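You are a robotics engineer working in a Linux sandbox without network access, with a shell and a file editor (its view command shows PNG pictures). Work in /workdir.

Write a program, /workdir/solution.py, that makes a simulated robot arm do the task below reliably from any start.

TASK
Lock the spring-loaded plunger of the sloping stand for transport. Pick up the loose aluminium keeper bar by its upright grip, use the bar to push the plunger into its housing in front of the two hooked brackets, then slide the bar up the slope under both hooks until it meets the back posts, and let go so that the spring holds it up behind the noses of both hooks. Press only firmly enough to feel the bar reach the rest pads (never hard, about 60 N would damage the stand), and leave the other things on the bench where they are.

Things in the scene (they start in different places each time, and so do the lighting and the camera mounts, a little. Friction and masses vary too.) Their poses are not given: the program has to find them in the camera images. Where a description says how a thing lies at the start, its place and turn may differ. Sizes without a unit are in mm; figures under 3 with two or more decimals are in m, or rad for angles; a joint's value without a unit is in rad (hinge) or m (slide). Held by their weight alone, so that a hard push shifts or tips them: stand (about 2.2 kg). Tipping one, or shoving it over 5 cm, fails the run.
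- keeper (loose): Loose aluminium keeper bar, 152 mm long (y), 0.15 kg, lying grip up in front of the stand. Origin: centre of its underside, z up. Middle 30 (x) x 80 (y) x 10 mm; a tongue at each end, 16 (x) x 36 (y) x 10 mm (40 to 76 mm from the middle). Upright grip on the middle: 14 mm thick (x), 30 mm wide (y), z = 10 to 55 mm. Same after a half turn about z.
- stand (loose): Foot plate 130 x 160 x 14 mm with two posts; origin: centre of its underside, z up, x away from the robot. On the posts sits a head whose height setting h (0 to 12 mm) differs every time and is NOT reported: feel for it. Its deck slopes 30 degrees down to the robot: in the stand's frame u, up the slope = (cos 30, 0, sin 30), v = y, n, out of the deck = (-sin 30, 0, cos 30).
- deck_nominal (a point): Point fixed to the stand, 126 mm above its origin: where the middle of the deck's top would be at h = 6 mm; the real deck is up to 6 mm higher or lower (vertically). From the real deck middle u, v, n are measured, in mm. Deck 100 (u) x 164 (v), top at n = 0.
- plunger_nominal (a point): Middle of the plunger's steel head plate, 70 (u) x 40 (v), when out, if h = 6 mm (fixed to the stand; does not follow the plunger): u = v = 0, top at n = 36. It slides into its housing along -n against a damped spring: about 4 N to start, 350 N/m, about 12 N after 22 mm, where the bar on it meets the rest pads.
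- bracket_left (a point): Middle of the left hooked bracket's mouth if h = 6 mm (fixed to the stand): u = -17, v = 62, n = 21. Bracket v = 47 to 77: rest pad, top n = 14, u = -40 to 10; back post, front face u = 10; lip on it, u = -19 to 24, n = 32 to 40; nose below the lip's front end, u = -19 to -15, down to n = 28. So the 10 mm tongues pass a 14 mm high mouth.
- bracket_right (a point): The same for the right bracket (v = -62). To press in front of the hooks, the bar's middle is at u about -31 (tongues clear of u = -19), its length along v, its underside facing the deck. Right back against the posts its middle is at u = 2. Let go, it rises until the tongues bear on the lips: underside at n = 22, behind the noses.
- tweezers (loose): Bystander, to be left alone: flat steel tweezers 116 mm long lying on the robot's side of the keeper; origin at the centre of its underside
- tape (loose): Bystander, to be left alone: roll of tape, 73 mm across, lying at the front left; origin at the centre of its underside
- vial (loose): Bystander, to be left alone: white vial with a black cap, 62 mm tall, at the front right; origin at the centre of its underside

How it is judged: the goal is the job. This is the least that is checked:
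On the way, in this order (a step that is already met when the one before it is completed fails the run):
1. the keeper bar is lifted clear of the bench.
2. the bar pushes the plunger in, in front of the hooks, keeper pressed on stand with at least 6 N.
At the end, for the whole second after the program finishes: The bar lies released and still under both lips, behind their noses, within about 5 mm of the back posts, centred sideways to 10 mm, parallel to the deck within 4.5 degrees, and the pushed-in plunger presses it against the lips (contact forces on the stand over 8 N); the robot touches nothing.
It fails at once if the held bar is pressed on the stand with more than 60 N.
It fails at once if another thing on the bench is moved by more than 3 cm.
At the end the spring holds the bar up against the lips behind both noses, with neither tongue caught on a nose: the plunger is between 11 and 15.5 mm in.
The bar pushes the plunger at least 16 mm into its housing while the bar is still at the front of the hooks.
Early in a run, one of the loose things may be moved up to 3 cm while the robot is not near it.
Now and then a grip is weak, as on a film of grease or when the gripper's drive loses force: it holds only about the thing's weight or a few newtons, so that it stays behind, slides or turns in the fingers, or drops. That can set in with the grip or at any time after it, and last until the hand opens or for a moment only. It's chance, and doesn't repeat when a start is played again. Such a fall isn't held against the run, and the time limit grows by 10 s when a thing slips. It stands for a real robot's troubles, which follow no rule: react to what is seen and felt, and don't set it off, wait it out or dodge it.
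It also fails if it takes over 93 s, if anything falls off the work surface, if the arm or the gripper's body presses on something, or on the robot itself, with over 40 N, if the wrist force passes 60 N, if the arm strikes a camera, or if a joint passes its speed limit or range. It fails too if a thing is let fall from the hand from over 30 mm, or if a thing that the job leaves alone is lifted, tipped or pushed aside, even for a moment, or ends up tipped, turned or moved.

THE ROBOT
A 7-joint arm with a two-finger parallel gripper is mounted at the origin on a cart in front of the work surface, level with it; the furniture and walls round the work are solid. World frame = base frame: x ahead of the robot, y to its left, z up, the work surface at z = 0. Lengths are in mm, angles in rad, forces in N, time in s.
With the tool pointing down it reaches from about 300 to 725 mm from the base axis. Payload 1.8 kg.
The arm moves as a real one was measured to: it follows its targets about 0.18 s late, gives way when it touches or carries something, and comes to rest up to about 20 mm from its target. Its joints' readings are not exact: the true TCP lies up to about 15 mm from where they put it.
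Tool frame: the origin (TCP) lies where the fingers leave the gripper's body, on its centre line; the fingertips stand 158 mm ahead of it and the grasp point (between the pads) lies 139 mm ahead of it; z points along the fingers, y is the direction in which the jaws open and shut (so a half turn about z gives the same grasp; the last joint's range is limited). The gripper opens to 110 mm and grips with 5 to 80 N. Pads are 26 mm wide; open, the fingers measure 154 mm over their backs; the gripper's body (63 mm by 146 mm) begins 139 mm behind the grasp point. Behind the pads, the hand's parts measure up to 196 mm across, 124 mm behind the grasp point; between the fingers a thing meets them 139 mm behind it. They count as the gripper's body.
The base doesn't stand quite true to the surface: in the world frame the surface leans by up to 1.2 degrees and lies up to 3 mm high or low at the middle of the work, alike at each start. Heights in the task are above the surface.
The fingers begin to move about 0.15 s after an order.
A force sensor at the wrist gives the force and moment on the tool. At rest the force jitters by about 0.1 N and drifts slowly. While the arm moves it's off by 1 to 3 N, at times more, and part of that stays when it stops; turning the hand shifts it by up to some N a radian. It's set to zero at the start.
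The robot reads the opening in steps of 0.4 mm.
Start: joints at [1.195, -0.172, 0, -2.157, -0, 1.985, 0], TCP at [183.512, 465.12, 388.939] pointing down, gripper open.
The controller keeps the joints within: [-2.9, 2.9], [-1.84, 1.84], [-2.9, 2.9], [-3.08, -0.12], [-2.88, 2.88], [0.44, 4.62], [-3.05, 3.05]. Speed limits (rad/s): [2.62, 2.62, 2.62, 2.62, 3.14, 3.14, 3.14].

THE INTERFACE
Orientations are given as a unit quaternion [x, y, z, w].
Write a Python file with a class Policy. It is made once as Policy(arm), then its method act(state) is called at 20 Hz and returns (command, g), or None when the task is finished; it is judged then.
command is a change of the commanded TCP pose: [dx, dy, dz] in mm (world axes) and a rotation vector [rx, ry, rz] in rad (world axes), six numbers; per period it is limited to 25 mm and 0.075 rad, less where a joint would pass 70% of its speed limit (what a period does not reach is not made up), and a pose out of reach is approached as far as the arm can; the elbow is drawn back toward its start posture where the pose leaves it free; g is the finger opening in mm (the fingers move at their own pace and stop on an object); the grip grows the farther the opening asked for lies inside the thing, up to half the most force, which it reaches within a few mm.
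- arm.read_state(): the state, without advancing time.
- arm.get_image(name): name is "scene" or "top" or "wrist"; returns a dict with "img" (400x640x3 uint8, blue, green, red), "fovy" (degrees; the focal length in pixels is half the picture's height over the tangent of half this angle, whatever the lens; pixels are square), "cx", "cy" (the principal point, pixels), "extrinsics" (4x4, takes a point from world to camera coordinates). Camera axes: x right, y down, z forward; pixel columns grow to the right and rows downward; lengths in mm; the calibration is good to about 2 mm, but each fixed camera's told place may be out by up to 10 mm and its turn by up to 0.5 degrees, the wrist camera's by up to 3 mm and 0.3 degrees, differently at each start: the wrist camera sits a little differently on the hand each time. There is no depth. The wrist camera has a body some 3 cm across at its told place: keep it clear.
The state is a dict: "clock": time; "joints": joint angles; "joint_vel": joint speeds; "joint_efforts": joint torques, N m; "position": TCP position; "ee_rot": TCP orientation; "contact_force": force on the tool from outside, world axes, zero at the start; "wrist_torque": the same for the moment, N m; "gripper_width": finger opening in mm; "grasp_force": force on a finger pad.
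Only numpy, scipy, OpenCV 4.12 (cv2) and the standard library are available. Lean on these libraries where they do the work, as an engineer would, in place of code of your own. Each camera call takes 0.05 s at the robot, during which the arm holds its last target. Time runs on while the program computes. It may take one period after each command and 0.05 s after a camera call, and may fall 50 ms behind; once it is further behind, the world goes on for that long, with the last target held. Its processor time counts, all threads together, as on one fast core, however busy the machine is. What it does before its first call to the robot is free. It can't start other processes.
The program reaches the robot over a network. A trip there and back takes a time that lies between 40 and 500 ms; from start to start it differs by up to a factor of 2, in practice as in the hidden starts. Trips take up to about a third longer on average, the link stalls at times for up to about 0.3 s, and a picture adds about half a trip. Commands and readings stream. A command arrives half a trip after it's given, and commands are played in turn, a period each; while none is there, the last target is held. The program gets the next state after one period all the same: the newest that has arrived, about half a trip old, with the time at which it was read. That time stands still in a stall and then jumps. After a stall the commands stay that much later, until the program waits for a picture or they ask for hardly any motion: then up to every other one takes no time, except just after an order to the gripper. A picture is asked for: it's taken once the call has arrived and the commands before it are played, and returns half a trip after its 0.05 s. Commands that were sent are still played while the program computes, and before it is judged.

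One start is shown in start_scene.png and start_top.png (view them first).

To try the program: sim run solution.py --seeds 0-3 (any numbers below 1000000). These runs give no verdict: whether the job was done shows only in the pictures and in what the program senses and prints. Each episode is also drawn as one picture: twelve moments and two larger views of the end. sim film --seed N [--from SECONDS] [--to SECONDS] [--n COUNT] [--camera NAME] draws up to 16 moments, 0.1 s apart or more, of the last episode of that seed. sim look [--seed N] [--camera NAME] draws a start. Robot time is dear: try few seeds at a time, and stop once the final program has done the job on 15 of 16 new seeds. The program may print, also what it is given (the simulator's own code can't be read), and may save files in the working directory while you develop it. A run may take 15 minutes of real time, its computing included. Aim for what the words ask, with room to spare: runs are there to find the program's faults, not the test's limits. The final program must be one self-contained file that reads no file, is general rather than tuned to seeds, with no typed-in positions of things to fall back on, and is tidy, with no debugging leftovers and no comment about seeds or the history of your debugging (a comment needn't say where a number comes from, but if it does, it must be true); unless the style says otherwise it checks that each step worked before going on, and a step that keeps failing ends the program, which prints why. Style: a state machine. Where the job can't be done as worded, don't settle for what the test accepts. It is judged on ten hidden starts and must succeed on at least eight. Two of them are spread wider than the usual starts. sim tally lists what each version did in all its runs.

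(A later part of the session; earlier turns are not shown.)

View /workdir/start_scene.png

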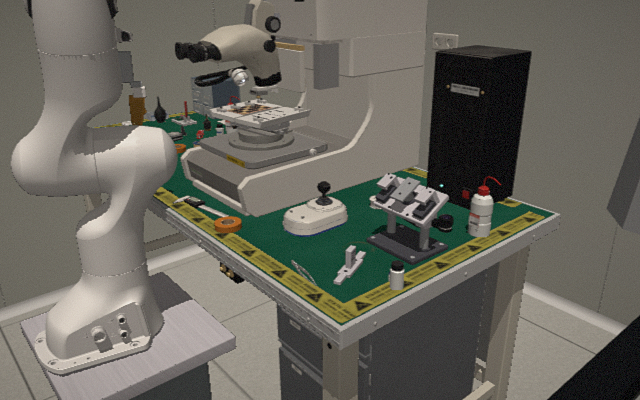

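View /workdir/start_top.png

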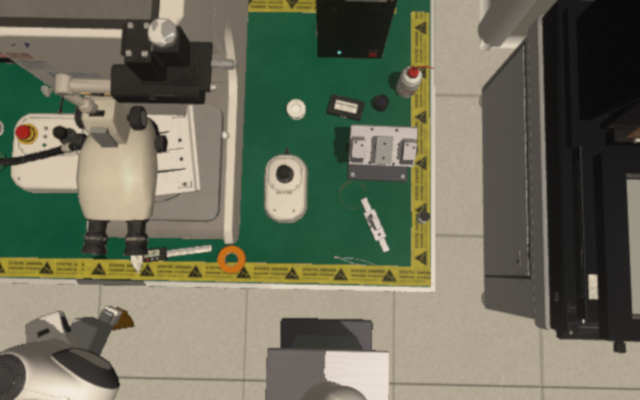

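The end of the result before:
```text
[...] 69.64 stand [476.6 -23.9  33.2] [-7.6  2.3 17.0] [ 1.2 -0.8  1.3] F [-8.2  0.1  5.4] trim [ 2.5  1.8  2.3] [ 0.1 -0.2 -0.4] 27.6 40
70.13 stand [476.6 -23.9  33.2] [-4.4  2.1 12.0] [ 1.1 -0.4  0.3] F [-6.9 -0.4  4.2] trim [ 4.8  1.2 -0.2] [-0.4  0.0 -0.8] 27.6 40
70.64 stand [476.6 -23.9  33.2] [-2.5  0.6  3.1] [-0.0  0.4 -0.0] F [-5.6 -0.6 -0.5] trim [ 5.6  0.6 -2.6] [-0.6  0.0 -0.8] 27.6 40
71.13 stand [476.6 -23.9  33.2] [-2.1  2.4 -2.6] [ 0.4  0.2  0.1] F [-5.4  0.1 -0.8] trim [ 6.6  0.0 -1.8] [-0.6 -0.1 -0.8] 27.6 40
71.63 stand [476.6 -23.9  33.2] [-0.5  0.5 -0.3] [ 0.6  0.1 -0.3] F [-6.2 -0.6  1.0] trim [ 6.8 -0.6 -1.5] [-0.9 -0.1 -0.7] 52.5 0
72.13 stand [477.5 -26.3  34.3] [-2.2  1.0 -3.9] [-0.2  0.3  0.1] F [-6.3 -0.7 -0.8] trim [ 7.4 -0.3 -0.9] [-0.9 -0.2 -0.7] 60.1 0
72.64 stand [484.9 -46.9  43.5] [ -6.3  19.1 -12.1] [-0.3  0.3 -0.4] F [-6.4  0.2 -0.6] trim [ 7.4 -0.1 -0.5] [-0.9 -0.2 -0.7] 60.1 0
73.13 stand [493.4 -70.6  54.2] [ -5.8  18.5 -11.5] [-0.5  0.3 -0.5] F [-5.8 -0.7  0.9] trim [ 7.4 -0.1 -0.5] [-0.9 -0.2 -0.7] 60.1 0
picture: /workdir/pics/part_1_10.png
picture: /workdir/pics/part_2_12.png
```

```bash
cd /workdir && cat -n solution.py | sed -n 1,480p
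```

```bash
cd /workdir && cat -n solution.py | sed -n 481,1000p
```

View /workdir/pics/part_1_10.png

View /workdir/start_top.png

```text
     1	"""Lock the stand's spring plunger with the keeper bar.
     2	
     3	The top camera finds the stand and the bar roughly; the wrist camera measures them
     4	(the stand by its black screws, the bar by its outline). The arm is soft and sticky, so a
     5	servo adds offsets for joint friction, sag and contact load to the commanded pose.
     6	The job itself is a state machine: see Policy.
     7	
     8	Units: mm, rad, N, s. Poses are 4x4 matrices. The "hand" frame is the tool frame moved to
     9	the fingertips; the "deck" frame is the stand's (u, v, n).
    10	"""
    11	from collections import Counter, deque
    12	from itertools import product
    13	
    14	import cv2
    15	import numpy as np
    16	from scipy.ndimage import map_coordinates
    17	from scipy.optimize import least_squares
    18	from scipy.spatial.transform import Rotation
    19	
    20	cv2.setNumThreads(1)
    21	inv, norm = np.linalg.inv, np.linalg.norm
    22	DT = 0.05
    23	
    24	
    25	# ---------------------------------------------------------------- geometry
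    26	
    27	def pose(xyz=(0, 0, 0), rotvec=(0, 0, 0)):
    28	    T = np.eye(4)
    29	    T[:3, :3] = Rotation.from_rotvec(rotvec).as_matrix()
    30	    T[:3, 3] = xyz
    31	    return T
    32	
    33	
    34	def apply(T, points):
    35	    return np.asarray(points, float) @ T[:3, :3].T + T[:3, 3]
    36	
    37	
    38	def nudged(T, d):
    39	    """T shifted by d[:3] and turned about its own origin by d[3:], in world axes."""
    40	    out = pose(T[:3, 3] + d[:3], d[3:])
    41	    out[:3, :3] = out[:3, :3] @ T[:3, :3]
    42	    return out
    43	
    44	
    45	def difference(A, B):
    46	    """The six numbers that nudge B onto A."""
    47	    return np.r_[A[:3, 3] - B[:3, 3], Rotation.from_matrix(A[:3, :3] @ B[:3, :3].T).as_rotvec()]
    48	
    49	
    50	def heading(axis):
    51	    return np.arctan2(axis[1], axis[0])
    52	
    53	
    54	def box(x, y, z):
    55	    return np.array(list(product(x, y, z)), float)
    56	
    57	
    58	# ---------------------------------------------------------------- the parts
    59	
    60	DECK_ON_STAND = pose((0, 0, 126), (0, -np.pi / 6, 0))
    61	# Screw heads in the deck frame, measured from wrist pictures: deck, plunger, lips.
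    62	SCREWS = np.array([(43, 30, 0), (43, -30, 0), (-43, 30, 0), (-43, -30, 0),
    63	                   (18, 0, 36), (-18, 0, 36),
    64	                   (20, 70, 40), (13, 54, 40), (20, -54, 40), (13, -70, 40)], float)
    65	FIXED_SCREWS = SCREWS[SCREWS[:, 2] != 36]           # those not on the plunger
    66	BAR_SCREWS = np.array([(0, -28, 10), (0, 28, 10)], float)
    67	# Shapes are lists of (box corners, brightness), bottom first.
    68	STAND_SHAPE = [(box((-65, 65), (-80, 80), (0, 14)), 0.3)] + [
    69	    (apply(DECK_ON_STAND, corners), shade) for corners, shade in (
    70	        (box((-50, 50), (-82, 82), (-8, 0)), 1.0),
    71	        (box((-40, 10), (47, 77), (0, 14)), 0.3), (box((-40, 10), (-77, -47), (0, 14)), 0.3),
    72	        (box((-19, 24), (47, 77), (32, 40)), 1.0), (box((-19, 24), (-77, -47), (32, 40)), 1.0),
    73	        (box((-35, 35), (-20, 20), (30, 36)), 0.85))]
    74	BAR_SHAPE = [(box((-8, 8), (-76, 76), (0, 10)), 1.0), (box((-15, 15), (-40, 40), (0, 10)), 1.0),
    75	             (box((-7, 7), (-15, 15), (10, 55)), 1.0)]
    76	BAR_CORNERS = np.vstack([corners for corners, _ in BAR_SHAPE])
    77	
    78	
    79	def rolled_bar(angle):
    80	    """The bar rolled about its length, grip toward +x, resting on the plane z = 0."""
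    81	    T = pose(rotvec=(0, angle, 0))
    82	    return pose((0, 0, -apply(T, BAR_CORNERS)[:, 2].min())) @ T
    83	
    84	
    85	SIDE_ROLL = np.radians(100)         # a bar that has toppled rests on its edge and the top of its grip
    86	ON_SIDE = rolled_bar(SIDE_ROLL)
    87	TOPPLED_SHAPE = [(apply(ON_SIDE, corners), shade) for corners, shade in BAR_SHAPE]
    88	WORK_AREA = box((330, 800), (-300, 180), (0,))      # the part of the bench clear of the microscope
    89	STAND_YAWS = np.radians(np.arange(-48, 49, 8))
    90	BAR_YAWS = np.radians(np.arange(0, 180, 9))
    91	
    92	
    93	# ---------------------------------------------------------------- vision
    94	
    95	class View:
    96	    """One calibrated picture."""
    97	
    98	    def __init__(self, shot):
    99	        self.img = shot["img"]
   100	        self.extrinsics = np.asarray(shot["extrinsics"], float)
   101	        self.focal = self.img.shape[0] / 2 / np.tan(np.radians(shot["fovy"]) / 2)
   102	        self.centre = np.array([shot["cx"], shot["cy"]])
   103	        blue, green, red = cv2.split(self.img.astype(np.float32))
   104	        self.white = cv2.min(cv2.min(blue, green), red)
   105	        self.chroma = cv2.max(cv2.max(blue, green), red) - self.white
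   106	        self.fingers = (red > 1.2 * green) & (green > 1.8 * blue) & (red > 25)
   107	
   108	    def project(self, T, points):
   109	        p = apply(self.extrinsics @ T, points)
   110	        return self.focal * p[..., :2] / p[..., 2:] + self.centre
   111	
   112	    def on_plane(self, pixel, z, frame=np.eye(4)):
   113	        """Where a pixel's ray meets the plane at height z of a frame, in that frame."""
   114	        camera = inv(self.extrinsics @ frame)
   115	        ray = camera[:3, :3] @ np.r_[(pixel - self.centre) / self.focal, 1]
   116	        return camera[:3, 3] + ray * (z - camera[2, 3]) / ray[2]
   117	
   118	
   119	def match_shape(view, picture, shape, area, yaws, height):
   120	    """Template search for a shape standing in an area of the bench: (score, pose).
   121	
   122	    The template is drawn at the middle of the area, then again where it was found.
   123	    `height` is that of the shape's most visible part above its origin.
   124	    """
   125	    best = (-1.0, pose(area.mean(0)))
   126	    for _ in range(2):
   127	        origin = best[1][:3, 3]
   128	        allowed = np.zeros(picture.shape, np.uint8)
   129	        outline = view.project(np.eye(4), area + (0, 0, height))
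   130	        cv2.fillConvexPoly(allowed, cv2.convexHull(np.int32(outline)), 1)
   131	        x, y, w, h = cv2.boundingRect(allowed)
   132	        if w == 0:
   133	            break
   134	        best = (-1.0, best[1])
   135	        for yaw in yaws:
   136	            T = pose(origin, (0, 0, yaw))
   137	            anchor = view.project(T, (0, 0, height))
   138	            hulls = [view.project(T, corners) - anchor for corners, _ in shape]
   139	            margin = norm(view.project(T, (12, 0, height)) - anchor)
   140	            rx, ry = np.int32(np.abs(np.vstack(hulls)).max(0) + margin)
   141	            template = np.zeros((2 * ry + 1, 2 * rx + 1), np.float32)
   142	            for hull, (_, shade) in zip(hulls, shape):
   143	                cv2.fillConvexPoly(template, cv2.convexHull(np.int32(16 * (hull + (rx, ry)))), shade, shift=4)
   144	            size = 2 * int(margin) + 1
   145	            mask = cv2.dilate(np.uint8(template > 0), np.ones((size, size), np.uint8))
   146	            padded = cv2.copyMakeBorder(picture, ry, ry, rx, rx, cv2.BORDER_CONSTANT, value=0)
   147	            scores = cv2.matchTemplate(padded[y:y + h + 2 * ry, x:x + w + 2 * rx], template,
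   148	                                       cv2.TM_CCOEFF_NORMED, mask=mask)
   149	            scores = np.nan_to_num(scores, nan=0, posinf=0, neginf=0)
   150	            _, score, _, at = cv2.minMaxLoc(scores, allowed[y:y + h, x:x + w])
   151	            if score > best[0]:
   152	                found = view.on_plane(np.add(at, (x, y)), origin[2] + height) - (0, 0, height)
   153	                best = (score, pose(found, (0, 0, yaw)))
   154	        area = best[1][:3, 3] + box((-15, 15), (-15, 15), (0,))
   155	        yaws = heading(best[1][:, 0]) + np.radians(np.arange(-6, 7, 2))
   156	    return best
   157	
   158	
   159	def fit_pose(start, prior, spread, residuals):
   160	    """Robust least-squares pose, drawn toward `prior` by the six standard deviations `spread`."""
   161	    def cost(d):
   162	        T = nudged(prior, d * spread)
   163	        r = residuals(T) / 0.3
   164	        return np.r_[r / (1 + (r / 2) ** 2) ** 0.25, d]
   165	    d = least_squares(cost, difference(start, prior) / spread, method="lm", max_nfev=100, xtol=1e-5, ftol=1e-5).x
   166	    return nudged(prior, d * spread)
   167	
   168	
   169	def dark_spots(view):
   170	    """Centres of the small round dark spots on bright metal."""
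   171	    ground = cv2.morphologyEx(view.white, cv2.MORPH_CLOSE, cv2.getStructuringElement(cv2.MORPH_ELLIPSE, (15, 15)))
   172	    darkness = 1 - view.white / (ground + 1)
   173	    count, labels, stats, _ = cv2.connectedComponentsWithStats(np.uint8((darkness > 0.35) & (ground > 45)))
   174	    spots = []
   175	    for i in range(1, count):
   176	        x, y, w, h, area = stats[i]
   177	        if 8 < area < 130 and max(w, h) < 1.6 * min(w, h) and area > 0.55 * w * h and min(x, y) > 0:
   178	            window = np.s_[y - 1:y + h + 1, x - 1:x + w + 1]
   179	            if not view.fingers[window].any():
   180	                m = cv2.moments(np.clip(darkness[window] - 0.15, 0, 0.45))
   181	                spots.append((x - 1 + m["m10"] / m["m00"], y - 1 + m["m01"] / m["m00"]))
   182	    return np.array(spots).reshape(-1, 2)
   183	
   184	
   185	def fit_screws(view, spots, start, prior, spread, gates, screws=SCREWS):
   186	    """Pair screws with spots and fit the deck's pose: (number of screws that agree, pose)."""
   187	    T = start
   188	    if len(spots) == 0:
   189	        return 0, T
   190	    for gate in gates:
   191	        gaps = norm(view.project(T, screws)[:, None] - spots, axis=2)
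   192	        seen = gaps.min(1) < gate
   193	        if seen.sum() < 2:
   194	            return 0, T
   195	        points, pixels = screws[seen], spots[gaps.argmin(1)[seen]]
   196	        T = fit_pose(T, prior, spread, lambda P: (view.project(P, points) - pixels).ravel())
   197	    return int((norm(view.project(T, points) - pixels, axis=1) < 1).sum()), T
   198	
   199	
   200	def find_deck(view, prior, spread):
   201	    """The deck's pose from its screws, when `prior` may be several centimetres out."""
   202	    spots = dark_spots(view)
   203	    spots = spots[norm(spots - view.project(prior, (0, 0, 20)), axis=1) < 190]
   204	    if len(spots) < 4:
   205	        return 0, prior
   206	    model, found = view.project(prior, SCREWS) @ (1, 1j), spots @ (1, 1j)
   207	    # Each way of laying two screws on two spots is a similarity of the picture.
   208	    a, b = np.triu_indices(len(model), 1)
   209	    c, d = np.nonzero(~np.eye(len(found), dtype=bool))
   210	    turn = (found[d] - found[c]) / (model[b] - model[a])[:, None]
   211	    i, j = np.nonzero((abs(np.log(abs(turn))) < 0.2) & (abs(np.angle(turn)) < 0.3))
   212	    laid = found[c[j], None] + turn[i, j, None] * (model - model[a[i], None])
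   213	    gaps = abs(laid[:, :, None] - found)
   214	    best = (0, prior)
   215	    for k in np.argsort(np.minimum(gaps.min(2), 7).sum(1))[:3]:
   216	        seen = gaps[k].min(1) < 7
   217	        pixels = spots[gaps[k].argmin(1)[seen]]
   218	        T = fit_pose(prior, prior, spread, lambda P: (view.project(P, SCREWS[seen]) - pixels).ravel())
   219	        best = max(best, fit_screws(view, spots, T, prior, spread, (5, 1.5)), key=lambda fit: fit[0])
   220	        if best[0] >= 7:
   221	            break
   222	    return best
   223	
   224	
   225	def follow_deck(view, spots, deck):
   226	    """The deck's pose when the stand may have been pushed a little way along the bench."""
   227	    if len(spots) == 0:
   228	        return 0, deck
   229	
   230	    def misfit(T):
   231	        return np.minimum(norm(view.project(T, FIXED_SCREWS)[:, None] - spots, axis=2).min(1), 6).sum()
   232	    stand = deck @ inv(DECK_ON_STAND)
   233	    start = min((stand @ pose((x, y, 0)) @ DECK_ON_STAND for x in range(-6, 37, 2) for y in range(-6, 7, 3)), key=misfit)
   234	    return fit_screws(view, spots, start, start, spreads(3, 0.5, 0.05, 1.5), (6, 1.5), FIXED_SCREWS)
   235	
   236	
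   237	def spot_offset(view, spots, T, point):
   238	    """The (x, y) from a screw of the bar at pose T to the nearest dark spot."""
   239	    offsets = [(view.on_plane(spot, point[2], T) - point)[:2] for spot in spots]
   240	    return min(offsets, key=norm, default=np.full(2, np.inf))
   241	
   242	
   243	def outline_points(view, T):
   244	    """Points along the bar's silhouette (bar frame) and their outward normals in the picture."""
   245	    pixels = [view.project(T, corners).astype(np.float32) for corners, _ in BAR_SHAPE]
   246	    hulls = [cv2.convexHull(p) for p in pixels]
   247	    points, normals = [], []
   248	    for (corners, _), p in zip(BAR_SHAPE, pixels):
   249	        order = cv2.convexHull(p, returnPoints=False).ravel()
   250	        for a, b in zip(order, np.roll(order, -1)):
   251	            length = norm(p[b] - p[a])
   252	            if length < 6:
   253	                continue
   254	            normal = np.array([p[b, 1] - p[a, 1], p[a, 0] - p[b, 0]]) / length
   255	            normal *= np.sign(normal @ (p[a] - p.mean(0)))
   256	            for s in np.arange(2.5, length - 2, 2) / length:
   257	                outside = p[a] + s * (p[b] - p[a]) + 1.5 * normal
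   258	                if all(cv2.pointPolygonTest(hull, tuple(map(float, outside)), True) < -1.2 for hull in hulls):
   259	                    points.append(corners[a] + s * (corners[b] - corners[a]))
   260	                    normals.append(normal)
   261	    return np.array(points), np.array(normals)
   262	
   263	
   264	def fit_outline(view, prior, spread, reaches=(7, 3, 2)):
   265	    """Fit the bar's silhouette against the coloured bench: (share that agrees, count, pose)."""
   266	    def sample(picture, at):
   267	        return map_coordinates(picture, (at[..., 1], at[..., 0]), order=1, mode="nearest")
   268	
   269	    image = view.img.astype(np.float32)
   270	    metal = view.white > np.maximum(2 * view.chroma, 60)
   271	    colour = image[metal].mean(0) if metal.any() else np.ones(3)
   272	    colour = np.float32(colour / norm(colour))
   273	    tint = norm(image - (image @ colour)[..., None] * colour, axis=2)   # zero on metal, lit or shaded
   274	    hidden = cv2.dilate(np.uint8(view.fingers), np.ones((5, 5), np.uint8)).astype(np.float32)
   275	    T = prior
   276	    for reach in reaches:
   277	        points, normals = outline_points(view, T)
   278	        steps = np.arange(-reach - 1, reach + 1.01, 0.25)
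   279	        lines = view.project(T, points)[:, None] + steps[:, None] * normals[:, None]
   280	        profile = sample(tint, lines)
   281	        rise = profile[:, 8:] - profile[:, :-8]
   282	        # An edge is the middle of a strong rise in tint that starts from bare metal.
   283	        rise = np.where(profile[:, :-8] < 0.5 * profile[:, 8:], rise, 0)
   284	        weight = np.maximum(rise - 0.7 * rise.max(1, keepdims=True), 0)
   285	        weight *= abs(np.arange(rise.shape[1]) - rise.argmax(1)[:, None]) <= 6
   286	        visible = sample(hidden, lines).max(1) == 0
   287	        good = visible & (rise.max(1) > 8)
   288	        if good.sum() < 20:
   289	            return 0.0, 0, T
   290	        offsets = (weight[good] @ steps[4:-4]) / weight[good].sum(1)
   291	        points, normals = points[good], normals[good]
   292	        edges = view.project(T, points) + offsets[:, None] * normals
   293	
   294	        def residuals(P):
   295	            return ((view.project(P, points) - edges) * normals).sum(1)
   296	        T = fit_pose(T, prior, spread, lambda P: residuals(P) / 2)
   297	    agree = int((abs(residuals(T)) < 0.8).sum())
   298	    return agree / visible.sum(), agree, T
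   299	
   300	
   301	def clearest_place(view, bar, places):
   302	    """Of some places to lay the bar, the one with the most bare mat round it."""
   303	    blue, green, red = cv2.split(view.img.astype(np.float32))
   304	    bare = np.uint8((view.chroma > 0.22 * green) & (red < 0.88 * green))
   305	    cv2.fillConvexPoly(bare, cv2.convexHull(np.int32(view.project(bar, 1.1 * BAR_CORNERS))), 1)
   306	    room = cv2.distanceTransform(cv2.medianBlur(bare, 3), cv2.DIST_L2, 3)
   307	    footprint = np.r_[box((0,), np.linspace(-76, 76, 9), (0,)), [(35, 0, 0)]]
   308	    return max(places, key=lambda T: map_coordinates(room, view.project(T, footprint).T[::-1], order=1).min())
   309	
   310	
   311	# ---------------------------------------------------------------- the arm
   312	
   313	TIPS = pose((0, 0, 158))
   314	# Arm links as (a, d, alpha) in the modified Denavit-Hartenberg convention.
   315	LINKS = ((0, 333, 0), (0, 0, -90), (0, 316, 90), (82.5, 0, 90), (-82.5, 384, -90), (0, 0, 90), (88, 0, 90))
   316	LINK_POSES = [pose((a, 0, 0), (np.radians(alpha), 0, 0)) @ pose((0, 0, d)) for a, d, alpha in LINKS]
   317	# Stiffness, damping and joint friction (SI units), fitted to the arm's measured step responses.
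   318	JOINT_STIFFNESS = np.diag([37.0, 30, 47, 26, 31, 25, 10])
   319	TOOL_STIFFNESS = np.diag([370.0, 370, 370, 14, 14, 14])
   320	JOINT_DAMPING = np.diag([3.8, 5.6, 4.7, 4.7, 2.8, 1.9, 0.9])
   321	TOOL_DAMPING = np.diag([35.0, 35, 35, 1.9, 1.9, 1.9])
   322	JOINT_FRICTION = np.array([0.7, 1.0, 0.65, 1.0, 0.63, 0.75, 0.42])
   323	TO_SI = np.array([1e-3, 1e-3, 1e-3, 1, 1, 1])
   324	
   325	
   326	def jacobian(joints, point):
   327	    T, frames = np.eye(4), []
   328	    for link, angle in zip(LINK_POSES, joints):
   329	        c, s = np.cos(angle), np.sin(angle)
   330	        T = T @ link @ np.array([[c, -s, 0, 0], [s, c, 0, 0], [0, 0, 1, 0], [0, 0, 0, 1]])
   331	        frames.append(T)
   332	    frames = np.array(frames)
   333	    axes = frames[:, :3, 2]
   334	    return np.c_[np.cross(axes, (point - frames[:, :3, 3]) / 1000), axes].T
   335	
   336	
   337	def hand_pose(state):
   338	    return pose(state["position"], Rotation.from_quat(state["ee_rot"]).as_rotvec()) @ TIPS
   339	
   340	
   341	class Servo:
   342	    """Makes the hand follow `target` while it pushes on the world with `push`."""
   343	
   344	    LAG = 9             # periods from a command to the reading of its effect
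   345	    GAIN = 0.7          # integral gain, 1/s
   346	    BOOST = np.array([1.5, 2.8, 1.5, 2.8, 1.5, 2.8, 1.5])   # how soon each joint's friction is made up for
   347	    MAX_TRIM = np.array([22, 22, 22, 0.08, 0.08, 0.08])
   348	
   349	    def __init__(self, state):
   350	        self.target = hand_pose(state)
   351	        self.commanded = self.target @ inv(TIPS)
   352	        self.past = deque([self.target] * self.LAG, self.LAG)
   353	        self.trim = np.zeros(6)         # learnt offset of the command: sag and model errors
   354	        self.push = np.zeros(3)
   355	        self.weight = 0.0               # of what the hand carries
   356	        self.touching = False           # in contact, errors are not the arm's own and the trim is frozen
   357	        self.clock = state["clock"]
   358	
   359	    def command(self, state):
   360	        hand = hand_pose(state)
   361	        error = difference(self.past[0], hand)
   362	        ahead = difference(self.target, self.past[0])
   363	        velocity = TO_SI * difference(self.target, self.past[-1]) / DT
   364	        self.past.append(self.target)
   365	        slow = norm(ahead[:3]) < 12 and norm(ahead[3:]) < 0.03
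   366	        if slow and not self.touching and state["clock"] > self.clock:
   367	            self.trim += self.GAIN * DT * np.clip(error, -self.MAX_TRIM / 3, self.MAX_TRIM / 3)
   368	            self.trim = np.clip(self.trim, -self.MAX_TRIM, self.MAX_TRIM)
   369	        self.clock = state["clock"]
   370	
   371	        J = jacobian(state["joints"], hand[:3, 3])
   372	        J_tool = jacobian(state["joints"], state["position"])
   373	        J_inverse = np.linalg.pinv(J)
   374	        stiffness = JOINT_STIFFNESS + J_tool.T @ TOOL_STIFFNESS @ J_tool
   375	        damping = JOINT_DAMPING + J_tool.T @ TOOL_DAMPING @ J_tool
   376	        to_go = J_inverse @ (TO_SI * error * slow + velocity)
   377	        band = JOINT_FRICTION / np.diag(stiffness)
   378	        torque = 0.8 * JOINT_FRICTION * np.clip(self.BOOST * to_go / band, -1, 1)
   379	        torque += damping @ J_inverse @ velocity * min(1, 0.1 / (norm(velocity[:3]) + 0.2 * norm(velocity[3:]) + 1e-9))
   380	        torque += J[:3].T @ (self.push + (0, 0, self.weight))
   381	        offset = J @ np.linalg.solve(stiffness, torque) / TO_SI
   382	
   383	        step = difference(nudged(self.target, offset + self.trim) @ inv(TIPS), self.commanded)
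   384	        step /= max(1, norm(step[:3]) / 24, norm(step[3:]) / 0.07, abs(np.linalg.pinv(J_tool) @ (TO_SI * step)).max() / 0.08)
   385	        self.commanded = nudged(self.commanded, step)
   386	        return step
   387	
   388	
   389	# ---------------------------------------------------------------- the job
   390	
   391	# Heights n of the bar's underside, and places u of its middle, on the deck.
   392	HOVER, PLUNGER_TOP, LOCKED, UNDER_NOSE, PAD_TOP = 47, 36, 22, 18, 14
   393	PRESS_U, NOSE_U, PAST_NOSE_U, POSTS_U = -30, -27, -7, 2
   394	APPROACH, OVERLOOK = (-45, 8, 85), (-31, 8, 58)     # the bar's u, v, n on its way in and for a last look
   395	PRELOAD, SPRING_RATE = 4, 0.35      # of the plunger
   396	BAR_WEIGHT = 1.5
   397	GRIP_THICKNESS, GRIP_WIDTH = 14, 30
   398	
   399	POINTING_DOWN = pose(rotvec=(np.pi, 0, 0))
   400	HALF_TURN = pose(rotvec=(0, 0, np.pi))
   401	BACKED_OFF = pose((0, 0, -62))      # the hand drawn back until the fingers clear the grip
   402	# The hand on the bar: jaws across the grip, tips just over the shoulders, camera over the -y tongue.
   403	HAND_ON_BAR = pose((0, 0, 15), (0, 0, -np.pi / 2)) @ POINTING_DOWN
   404	WIDE, OPEN, SHUT = 60, 40, 0        # finger openings
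   405	CLEAR_HEIGHT = 215                  # of the fingertips, above the stand and the clutter round it
   406	CARRY_HEIGHT = 195                  # of the bar's underside
   407	LEAN = np.radians(13)               # of the hand, to take a toppled bar
   408	SET_DOWN_ROLL = np.radians(33)      # let go at this roll, the bar settles upright
   409	
   410	NUDGE = 14                          # length of the brisk push under the noses
   411	LIGHT_PUSH = 1.5                    # into the deck, once the hooks take the spring's load
   412	VEER = 0.6                          # sideways push per newton along the slope, when not straight ahead
   413	STEER = 0.6                         # sideways push per millimetre off centre
   414	MAX_TRIES = 6
   415	
   416	
   417	def spreads(xy, z, tilt_degrees, yaw_degrees):
   418	    return np.r_[xy, xy, z, np.radians([tilt_degrees, tilt_degrees, yaw_degrees])]
   419	
   420	
   421	def spring_force(n):
   422	    """The plunger's force on a bar whose underside is at height n over the deck."""
   423	    return np.clip(2 * (PLUNGER_TOP - n), 0, PRELOAD) + SPRING_RATE * max(PLUNGER_TOP - n, 0)
   424	
   425	
   426	class Failure(Exception):
   427	    """The job cannot be completed."""
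   428	
   429	
   430	class Policy:
   431	    """The state machine. A state is a generator: it yields once a period and returns the next state.
   432	
   433	    survey > measure_stand > find_bar > grasp > lift > carry > align > hover > press > enter
   434	    > slide > release > verify
   435	    A state whose check fails leads to put_down, back_out, take_back, search or stand_up,
   436	    which rejoin this chain. A state entered more than MAX_TRIES times ends the program.
   437	    """
   438	
   439	    def __init__(self, arm):
   440	        self.arm = arm
   441	        self.state = self.servo = None
   442	        self.readings = deque(maxlen=12)    # recent (hand pose, force)
   443	        self.opening = OPEN
   444	        self.deck = self.bar = None         # poses in the world; the bar's where it lay on the bench
   445	        self.held = inv(HAND_ON_BAR)        # the bar's pose in the hand frame
   446	        self.mount = None                   # the hand's pose in the wrist camera's frame
   447	        self.spare_place = None             # where a toppled bar can be set down
   448	        self.tare = np.zeros(3)
   449	        self.tries = Counter()
   450	        self.trouble = "none"
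   451	        self.machine = self.run()
   452	
   453	    def act(self, state):
   454	        self.state = state
   455	        self.readings.append((hand_pose(state), np.array(state["contact_force"])))
   456	        if self.servo is None:
   457	            self.servo = Servo(state)
   458	        try:
   459	            next(self.machine)
   460	        except StopIteration:
   461	            return None
   462	        except Failure as failure:
   463	            self.say(f"giving up: {failure}")
   464	            return None
   465	        return self.servo.command(self.state), self.opening
   466	
   467	    def run(self):
   468	        step = self.survey
   469	        while step is not None:
   470	            name = step.__name__
   471	            self.tries[name] += 1
   472	            if self.tries[name] > MAX_TRIES:
   473	                raise Failure(f"'{name}' was tried {MAX_TRIES} times; last trouble: {self.trouble}")
   474	            self.say(name)
   475	            step = yield from step()
   476	
   477	    def say(self, text):
   478	        print(f"{self.state['clock']:5.1f} s  {text}")
   479	
   480	    def failed(self, why, next_state):
```

```text
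   481	        self.trouble = why
   482	        self.say(why)
   483	        return next_state
   484	
   485	    # ---- senses
   486	
   487	    @property
   488	    def hand(self):
   489	        return hand_pose(self.state)
   490	
   491	    @property
   492	    def stand(self):
   493	        return self.deck @ inv(DECK_ON_STAND)
   494	
   495	    def look(self, camera="wrist"):
   496	        view = View(self.arm.get_image(camera))
   497	        self.state = self.arm.read_state()
   498	        return view
   499	
   500	    def hand_in(self, view):
   501	        """The hand's pose at the moment of a wrist picture."""
   502	        return inv(view.extrinsics) @ self.mount
   503	
   504	    def force(self, count=4):
   505	        return np.mean([f for _, f in list(self.readings)[-count:]], axis=0) - self.tare
   506	
   507	    def zero_force(self):
   508	        self.tare = self.tare + self.force(8)
   509	
   510	    def deck_force(self, count=4):
   511	        """The force on the hand along u, v, n."""
   512	        return self.force(count) @ self.deck[:3, :3]
   513	
   514	    def bar_on_deck(self):
   515	        """The held bar's u, v, n."""
   516	        return (inv(self.deck) @ self.hand @ self.held)[:3, 3]
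   517	
   518	    def gripping(self, thickness=GRIP_THICKNESS):
   519	        return abs(self.state["gripper_width"] - thickness) < 5 and self.state["grasp_force"] > 9
   520	
   521	    def empty(self):
   522	        return self.state["gripper_width"] < 6
   523	
   524	    def slip(self, view, spots):
   525	        """How far the bar's near screw is from its place in the hand, as (x, y) of the bar."""
   526	        return spot_offset(view, spots, self.hand_in(view) @ self.held, BAR_SCREWS[0])
   527	
   528	    def shift_in_hand(self, up):
   529	        """Take the bar to sit this much farther up the fingers than was thought."""
   530	        self.held = self.held @ pose((0, 0, up))
   531	        return up
   532	
   533	    def track(self):
   534	        """While pressing, correct the deck's pose and the bar's place in the hand from a picture."""
   535	        view = self.look()
   536	        spots = dark_spots(view)
   537	        count, deck = follow_deck(view, spots, self.deck)
   538	        slip = self.slip(view, spots)
   539	        if count < 3 or norm(slip) > 10:
   540	            return False
   541	        self.deck, self.held = deck, self.held @ pose((*slip, 0))
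   542	        return True
   543	
   544	    # ---- motions
   545	
   546	    def wait(self, seconds):
   547	        for _ in range(round(seconds / DT)):
   548	            yield
   549	
   550	    def move(self, goal, speed=250, stop=None):
   551	        """Glide to a hand pose. Returns False if `stop` cut the move short."""
   552	        start = self.servo.target
   553	        d = difference(goal, start)
   554	        count = round(max(1.5 * norm(d[:3]) / speed, 1.5 * norm(d[3:]) / 1.2, 0.4) / DT)
   555	        for t in np.arange(1, count + 1) / count:
   556	            if stop is not None and stop():
   557	                return False
   558	            self.servo.target = nudged(start, d * t * t * (3 - 2 * t))
   559	            yield
   560	        return True
   561	
   562	    def settle(self, mm=1.5, degrees=0.6, timeout=3.0):
   563	        """Wait until the hand rests at its target."""
   564	        yield from self.wait(0.5)
   565	        for _ in range(round(timeout / DT)):
   566	            error = difference(self.hand, self.servo.target)
   567	            drift = difference(self.hand, self.readings[-6][0])
   568	            if norm(error[:3]) < mm and norm(error[3:]) < np.radians(degrees) and norm(drift[:3]) < mm / 2:
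   569	                return
   570	            yield
   571	
   572	    def rise_to(self, z, speed=250):
   573	        if self.servo.target[2, 3] < z:
   574	            yield from self.move(pose((0, 0, z - self.servo.target[2, 3])) @ self.servo.target, speed)
   575	
   576	    def holding_bar_at(self, u, v, n):
   577	        """The hand pose that puts the bar square on the deck at u, v, n."""
   578	        return self.deck @ pose((u, v, n)) @ inv(self.held)
   579	
   580	    def on_bench(self, T):
   581	        """T laid flat on the bench, whose lean is known from the stand."""
   582	        local = inv(self.stand) @ T
   583	        return self.stand @ pose(local[:3, 3], (0, 0, heading(local[:, 0])))
   584	
   585	    def end_for_end(self, bar):
   586	        """Of an upright bar's two equal poses, the one that suits the wrist's range."""
   587	        yaw = heading((inv(self.stand) @ bar)[:, 0])
   588	        return bar if -20 < np.degrees(yaw) <= 160 else bar @ HALF_TURN
   589	
   590	    def travel(self, goal):
   591	        """Move above the clutter to a pose, never turning the wrist through the end of its range."""
   592	        yield from self.rise_to(CLEAR_HEIGHT)
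   593	        start = self.servo.target
   594	        over = pose((0, 0, max(CLEAR_HEIGHT - goal[2, 3], 0))) @ goal
   595	        headings = heading(start[:, 0]), heading(goal[:, 0])
   596	        if np.ptp(headings) > np.radians(150):
   597	            yield from self.move(pose((start + over)[:3, 3] / 2, (0, 0, np.mean(headings))) @ POINTING_DOWN)
   598	        yield from self.move(over)
   599	        if over[2, 3] > goal[2, 3] + 1:
   600	            yield from self.move(goal, 200)
   601	
   602	    def drive(self, u, n, along, down, across=0.0):
   603	        """Aim the bar at (u, 0, n) and push it up the slope, into the deck and to the left."""
   604	        # A push that does not point away from the arm's base veers toward that line.
   605	        skew = np.sin(heading(self.deck[:, 0]) - heading(self.deck[:, 3]))
   606	        self.servo.target = self.holding_bar_at(u, 0, n)
   607	        self.servo.push = self.deck[:3, :3] @ (along, across + VEER * skew * along, -down)
   608	
   609	    def nudge(self, down):
   610	        """A short brisk push up the slope, over before the stand can pick up speed; then ease off."""
   611	        u, _, n = (inv(self.deck) @ self.servo.target @ self.held)[:3, 3]
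   612	        for t in (0.5, 1):
   613	            self.drive(u + NUDGE * t, n, 9, down + 4)       # the extra force accelerates the arm
   614	            yield
   615	        for t in (1 / 3, 2 / 3, 1):
   616	            self.drive(u + NUDGE, n + t * (UNDER_NOSE - n), 2.5 * (1 - t), down + t * (LIGHT_PUSH - down))
   617	            yield
   618	        yield from self.wait(0.2)
   619	
   620	    def look_over(self, place, height):
   621	        """Take a wrist picture from a height, with a place on the bench in view ahead of the fingers."""
   622	        yield from self.travel(self.end_for_end(self.on_bench(place)) @ pose((0, 0, height)) @ HAND_ON_BAR @ pose((-40, 0, 0)))
   623	        yield from self.settle(6, 2)
   624	        return self.look()
   625	
   626	    def spot_bar(self, view, place, reach, toppled=False):
   627	        """Search a picture for the bar within reach of a place; note its pose if it is there."""
   628	        shape, yaws = (TOPPLED_SHAPE, np.r_[BAR_YAWS, BAR_YAWS + np.pi]) if toppled else (BAR_SHAPE, BAR_YAWS)
   629	        area = place[:3, 3] * (1, 1, 0) + box((-reach, reach), (-reach, reach), (0,))
   630	        score, rough = match_shape(view, np.minimum(view.white, 130), shape, area, yaws, 10)
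   631	        flat = self.on_bench(rough)
   632	        share, _, bar = fit_outline(view, flat @ ON_SIDE if toppled else self.end_for_end(flat), spreads(10, 10, 0.3, 5))
   633	        found = score > 0.5 and share > 0.7
   634	        if found:
   635	            self.bar = bar
   636	        return found
   637	
   638	    def take_hold(self, grip, thickness):
   639	        """From above a grip on the bar, measure the bar, reach down and close. Returns what went wrong, if anything."""
   640	        yield from self.settle(3, 1, 2)
   641	        share, count, bar = fit_outline(self.look(), self.bar, spreads(10, 6, 0.2, 5))
   642	        if share < 0.6 or count < 70:
   643	            return "the bar is not under the hand"
   644	        self.bar = bar
   645	        self.zero_force()
   646	        reached = yield from self.move(bar @ grip, 50, stop=lambda: self.force()[2] > 5)
   647	        if reached:
   648	            yield from self.settle(3, 1, 2.5)
   649	        if not reached or norm(difference(self.hand, self.servo.target)[:3]) > 7:
   650	            return "the fingers met something on the way down"
   651	        self.opening, self.servo.touching = SHUT, True
   652	        yield from self.wait(1.2)
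   653	        if not self.gripping(thickness):
   654	            return "the fingers have no firm hold of the grip"
   655	        self.held, self.servo.weight = inv(self.hand) @ bar, BAR_WEIGHT
   656	        return None
   657	
   658	    def open_and_withdraw(self, opening):
   659	        """Open the fingers and draw them back off the grip."""
   660	        self.opening, self.servo.weight = opening, 0.0
   661	        yield from self.wait(0.9)
   662	        for _ in range(round(1 / DT)):
   663	            if self.state["gripper_width"] > opening - 10:
   664	                break
   665	            yield
   666	        else:
   667	            raise Failure("the fingers do not open")
   668	        self.servo.touching = False
   669	        yield from self.move(self.servo.target @ BACKED_OFF, 60)
   670	
   671	    # ---- states: finding things
   672	
   673	    def survey(self):
   674	        """Find the stand and the bar roughly in the top picture."""
   675	        view = self.look("top")
   676	        stand_score, stand = match_shape(view, view.white, STAND_SHAPE, WORK_AREA, STAND_YAWS, 126)
   677	        bar_score, self.bar = match_shape(view, view.white, BAR_SHAPE, WORK_AREA, BAR_YAWS, 10)
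   678	        if min(stand_score, bar_score) < 0.45:
   679	            yield from self.wait(0.5)
   680	            return self.failed("the top picture does not show both stand and bar", self.survey)
   681	        self.deck = stand @ DECK_ON_STAND
   682	        self.mount = self.look().extrinsics @ self.hand
   683	        # Swing round the base, inside the microscope's eyepieces.
   684	        yield from self.move(pose((330, 130, 260), (0, 0, np.radians(10))) @ POINTING_DOWN, 350)
   685	        return self.measure_stand
   686	
   687	    def measure_stand(self):
   688	        """Measure the deck's pose, with the hand turned as it will be when it presses."""
   689	        yield from self.move(self.holding_bar_at(0, 85, 80 + 20 * self.tries["measure_stand"]))
   690	        yield from self.settle(6, 2)
   691	        count, deck = find_deck(self.look(), self.deck, spreads(30, 12, 1.5, 8))
   692	        if count < 7:
   693	            return self.failed("the stand's screws are not seen", self.measure_stand)
   694	        self.deck = deck
   695	        return self.find_bar
   696	
   697	    def find_bar(self):
   698	        """Find the bar from above it."""
   699	        view = yield from self.look_over(self.bar, CLEAR_HEIGHT)
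   700	        if self.spot_bar(view, self.bar, 70):
   701	            return self.grasp
   702	        if self.spot_bar(view, self.bar, 70, toppled=True):
   703	            places = [pose((self.stand[0, 3] - back, y, 0), (0, 0, np.radians(yaw)))
   704	                      for back, y, yaw in product(range(160, 261, 20), range(-110, 11, 20), (70, 90, 110))]
   705	            self.spare_place = clearest_place(view, self.bar, places)
   706	            return self.failed("the bar lies on its side", self.stand_up)
   707	        return self.failed("the bar is not seen where it should be", self.search)
   708	
   709	    def search(self):
   710	        """Look over the bench in front of the stand for a lost bar, from another side each time."""
   711	        self.opening, self.servo.weight, self.servo.touching = OPEN, 0.0, False
   712	        ahead = self.tries["search"] % 2
   713	        place = self.stand @ pose((-160, 30 if ahead else 70, 0), (0, 0, np.pi / 2 * ahead))
   714	        view = yield from self.look_over(place, CLEAR_HEIGHT + 70)
   715	        if self.spot_bar(view, place, 160, toppled=True) or self.spot_bar(view, place, 160):
   716	            return self.find_bar
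   717	        return self.failed("the bar is not seen on the bench", self.search)
   718	
   719	    # ---- states: picking up
   720	
   721	    def stand_up(self):
   722	        """Take a toppled bar by the edges of its grip and roll it over until it settles upright.
   723	
   724	        The hand leans a little toward the grip to take it, unless the stand is there, and far over
   725	        to the right, the only side with room for the wrist, to set it down.
   726	        """
   727	        lying = self.bar @ inv(ON_SIDE)
   728	        sweep = apply(inv(self.stand) @ lying, box((60, 110), (-75, 0, 75), (0,)))
   729	        lean = LEAN if (abs(sweep[:, :2]) > (55, 90)).any(1).all() else 0.0
   730	        hand = lying @ pose((33, 0, 0.5 + 13 * np.sin(lean)), (0, lean, 0)) @ POINTING_DOWN
   731	        if abs(heading(hand[:, 0])) > np.radians(130):
   732	            hand = hand @ HALF_TURN
   733	        self.opening = WIDE
   734	        grip = inv(self.bar) @ hand
   735	        yield from self.travel(hand @ BACKED_OFF)
   736	        trouble = yield from self.take_hold(grip, GRIP_WIDTH)
   737	        if not trouble:
   738	            self.servo.touching = False
   739	            self.spare_place[2, 3] = (self.bar @ inv(ON_SIDE))[2, 3]
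   740	            self.bar = self.spare_place
   741	            down = self.spare_place @ rolled_bar(SET_DOWN_ROLL) @ inv(self.held)
   742	            yield from self.travel(pose((0, 0, 30)) @ down)
   743	            if self.empty():
   744	                return self.failed("the bar fell out of the hand", self.search)
   745	            yield from self.move(down, 40)
   746	            yield from self.settle(4, 2, 1.0)
   747	        yield from self.open_and_withdraw(WIDE)
   748	        return self.failed(trouble, self.find_bar) if trouble else self.find_bar
   749	
   750	    def grasp(self):
   751	        """Take the bar by the flat faces of its grip."""
   752	        self.opening = OPEN
   753	        yield from self.move(self.bar @ HAND_ON_BAR @ BACKED_OFF, 200)
   754	        trouble = yield from self.take_hold(HAND_ON_BAR, GRIP_THICKNESS)
   755	        if not trouble:
   756	            return self.lift
   757	        yield from self.open_and_withdraw(OPEN)
   758	        return self.failed(trouble, self.find_bar)
   759	
   760	    def lift(self):
   761	        """Lift the bar a little and measure how it sits in the hand."""
   762	        yield from self.move(pose((0, 0, 22)) @ self.servo.target, 60)
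   763	        self.servo.touching = False
   764	        yield from self.wait(0.3)
   765	        view = self.look()
   766	        expected = self.hand_in(view) @ self.held
   767	        share, _, seen = fit_outline(view, expected, spreads(4, 5, 3, 1))
   768	        change = difference(inv(expected) @ seen, np.eye(4))
   769	        if not self.gripping() or share < 0.65 or abs(change[2]) > 3.5 or abs(change[3]) > np.radians(3):
   770	            return self.failed("the bar slipped as it was lifted", self.put_down)
   771	        _, _, seen = fit_outline(view, expected, spreads(4, 0.5, 0.1, 1))
   772	        self.held = inv(self.hand_in(view)) @ seen
   773	        return self.carry
   774	
   775	    def take_back(self):
   776	        """Carry a badly held bar back over the place where it lay."""
   777	        for goal in (self.holding_bar_at(*APPROACH), self.bar @ pose((0, 0, CARRY_HEIGHT)) @ inv(self.held),
   778	                     self.bar @ pose((0, 0, 30)) @ inv(self.held)):
   779	            if not (yield from self.move(goal, 150, stop=self.empty)):
   780	                return self.failed("the bar fell out of the hand", self.search)
   781	        return self.put_down
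   782	
   783	    def put_down(self):
   784	        """Set the bar down where it was picked up, to grip it anew."""
   785	        self.servo.touching = True
   786	        yield from self.move(self.bar @ pose((0, 0, -1)) @ inv(self.held), 40)
   787	        yield from self.settle(4, 2, 1.0)
   788	        yield from self.open_and_withdraw(OPEN)
   789	        return self.grasp
   790	
   791	    # ---- states: locking
   792	
   793	    def carry(self):
   794	        """Bring the bar up and over the front of the plunger."""
   795	        for goal, speed in ((self.bar @ pose((0, 0, CARRY_HEIGHT)) @ inv(self.held), 250),
   796	                            (self.holding_bar_at(*APPROACH), 250), (self.holding_bar_at(*OVERLOOK), 70)):
   797	            if not (yield from self.move(goal, speed, stop=self.empty)):
   798	                return self.failed("the bar fell out of the hand", self.search)
   799	        return self.align
   800	
   801	    def align(self):
   802	        """See how the bar hangs in the hand and measure the deck again."""
   803	        yield from self.settle(5, 1.5, 1.5)
   804	        if self.empty():
   805	            return self.failed("the bar fell out of the hand", self.search)
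   806	        view = self.look()
   807	        slip = self.slip(view, dark_spots(view))
   808	        if abs(slip[0]) > 2.5 or not -8 < slip[1] < 2:
   809	            return self.failed("the bar has turned or shifted in the hand", self.take_back)
   810	        if slip[1] < -0.5:
   811	            # Gravity draws a slipping bar out along the fingers, which the slanting view shows as a shift.
   812	            ray = apply(inv(self.mount @ self.held), (0, 0, 0)) - BAR_SCREWS[0]
   813	            sag = -slip[1] * ray[2] / (slip[1] - ray[1])
   814	            self.say(f"the bar has slid {sag:.0f} mm down the fingers")
   815	            self.held = self.held @ pose((0, 0, -sag))
   816	        count, deck = find_deck(view, self.deck, spreads(15, 1.5, 0.15, 3))
   817	        if count < 4:
   818	            yield from self.move(self.holding_bar_at(PRESS_U - 20, 50, 70 + 10 * self.tries["align"]), 100)
   819	            return self.failed("the stand's screws are not seen", self.align)
   820	        self.deck = deck
   821	        return self.hover
   822	
   823	    def hover(self):
   824	        """Hold the bar just over the plunger, in front of the hooks."""
   825	        height = np.clip(self.bar_on_deck()[2], PLUNGER_TOP + 1, HOVER)
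   826	        yield from self.move(self.holding_bar_at(PRESS_U, 0, height), 35)
   827	        yield from self.settle(1.5, 0.6)
   828	        return self.press
   829	
   830	    def press(self):
   831	        """Push the plunger in until the force rises while the bar stands still: the rest pads."""
   832	        self.zero_force()
   833	        n, rest, slid = self.bar_on_deck()[2], None, 0.0
   834	        while True:
   835	            n -= (10 if n > UNDER_NOSE + 2 else 6 if n > PAD_TOP else 3) * DT
   836	            self.drive(PRESS_U, n, 0, spring_force(max(n, PAD_TOP)))
   837	            yield
   838	            height, force = self.bar_on_deck()[2], self.deck_force(3)[2]
   839	            if self.empty() or n < 0 or slid > 40 or force > spring_force(min(height, PLUNGER_TOP - 2)) + 7:
   840	                return self.failed("the bar did not reach the rest pads", self.back_out)
   841	            if rest is None:
   842	                if self.deck_force(2)[2] > 2:
   843	                    self.say(f"plunger felt at n = {height:.1f} mm")
   844	                    n, rest = n + self.shift_in_hand(PLUNGER_TOP - height), (PLUNGER_TOP, force)
   845	                continue
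   846	            # Well below the height that the spring's force tells, the bar is sliding up the fingers.
   847	            lag = PLUNGER_TOP - max(force - PRELOAD, 0) / SPRING_RATE - 4 - height
   848	            if lag > 0 and force < 10:
   849	                n, slid = n + self.shift_in_hand(lag), slid + lag
   850	                continue
   851	            self.servo.touching = height < UNDER_NOSE + 2
   852	            if height < rest[0] - 0.4:
   853	                rest = (height, force)
   854	            stopped = height < PAD_TOP + 2.5 and force > rest[1] + 1.2
   855	            # On a slippery bench the stand gives way before the force can rise.
   856	            gives_way = height < PAD_TOP - 0.8 and force > spring_force(PAD_TOP) - 0.5 - 0.05 * (PAD_TOP - height)
   857	            if stopped or gives_way:
   858	                self.say(f"rest pads felt at n = {height:.1f} mm with {force:.1f} N")
   859	                return self.enter
   860	
   861	    def enter(self):
   862	        """Get the tongues under the noses, which then take the spring's load off the hand.
   863	
   864	        Sliding slowly against the full load would drag the stand along a slippery bench.
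   865	        """
   866	        yield from self.nudge(spring_force(PAD_TOP))
   867	        self.track()
   868	        u, v, n = self.bar_on_deck()
   869	        self.say(f"entered to u = {u:.1f}, v = {v:.1f}, n = {n:.1f} mm")
   870	        if u < NOSE_U - 1 or (u < NOSE_U + 3 and n > UNDER_NOSE + 2.5):
   871	            return self.failed("the bar did not pass under the hooks", self.back_out)
   872	        if n < UNDER_NOSE - 1.5:        # the spring has lifted the bar to the noses, so it slid in the fingers
   873	            self.shift_in_hand(UNDER_NOSE - n)
   874	        return self.slide
   875	
   876	    def slide(self):
   877	        """Slide the bar on under the hooks, steering it to the middle, until it meets the back posts."""
   878	        u, v, start_height = self.bar_on_deck()
   879	        along, overtime = 3.0, 0.0
   880	        for tick in range(round(8 / DT)):
   881	            centring = abs(v) > 4 and tick * DT < 2
   882	            if u >= POSTS_U:
   883	                overtime += DT
   884	                along += 1.5 * DT
   885	            elif not centring:
   886	                u += 8 * DT
   887	            self.drive(u, UNDER_NOSE if u < PAST_NOSE_U else LOCKED, 0 if centring else along, LIGHT_PUSH,
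   888	                       np.clip(-STEER * v, -4, 4))
   889	            yield
   890	            reached, v, height = self.bar_on_deck()
   891	            dragging = height < start_height - 3
   892	            if reached > POSTS_U - 0.5 or -self.deck_force()[0] > 7.5 or overtime > 2.5 or dragging:
   893	                break
   894	        if not self.track():
   895	            return self.failed("the stand or the bar is not seen", self.slide)
   896	        u, v, n = self.bar_on_deck()
   897	        self.say(f"slid to u = {u:.1f}, v = {v:.1f}, n = {n:.1f} mm")
   898	        if u > POSTS_U - 1.5:
   899	            return self.release
   900	        if dragging and u < POSTS_U - 6:
   901	            self.drive(u, n, 0, LIGHT_PUSH)
   902	            yield
   903	            yield from self.nudge(LIGHT_PUSH)
   904	            self.track()
   905	        return self.failed("the bar is short of the posts", self.slide)
   906	
   907	    def back_out(self):
   908	        """Raise the bar off the plunger, to press again or, if that failed before, to grip it anew."""
   909	        self.servo.push = np.zeros(3)
   910	        clear = self.holding_bar_at(PRESS_U - 3, 0, HOVER)
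   911	        if not (yield from self.move(clear, 20, stop=lambda: self.deck_force()[2] < -5)):
   912	            raise Failure("the bar is caught on the hooks")
   913	        self.servo.touching = False
   914	        yield from self.move(self.holding_bar_at(*OVERLOOK), 60)
   915	        return self.take_back if self.tries["back_out"] == 2 or not self.gripping() else self.align
   916	
   917	    def release(self):
   918	        """Leave the bar to the spring, open the fingers and withdraw."""
   919	        u, v, n = self.bar_on_deck()
   920	        self.servo.target = self.holding_bar_at(u, v, n)
   921	        self.servo.push = np.zeros(3)
   922	        yield from self.wait(0.6)
   923	        yield from self.open_and_withdraw(WIDE)
   924	        return self.verify
   925	
   926	    def verify(self):
   927	        """See that the bar lies against the posts, by its screws."""
   928	        yield from self.move(self.holding_bar_at(0, 75, 85 + 10 * self.tries["verify"]), 150)
   929	        yield from self.settle(6, 2)
   930	        view = self.look()
   931	        count, deck = find_deck(view, self.deck, spreads(10, 3, 0.5, 3))
   932	        spots, home = dark_spots(view), deck @ pose((POSTS_U, 0, LOCKED))
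   933	        offsets = np.array([spot_offset(view, spots, home, screw) for screw in BAR_SCREWS])
   934	        if count < 5 or (abs(offsets) > (4, 8)).any():
   935	            return self.failed("the bar is not seen in its locked place", self.verify)
   936	        u, v = offsets.mean(0)
   937	        self.say(f"locked: the bar is {-u:.1f} mm from the posts and {v:.1f} mm off centre")
   938	        return None
```

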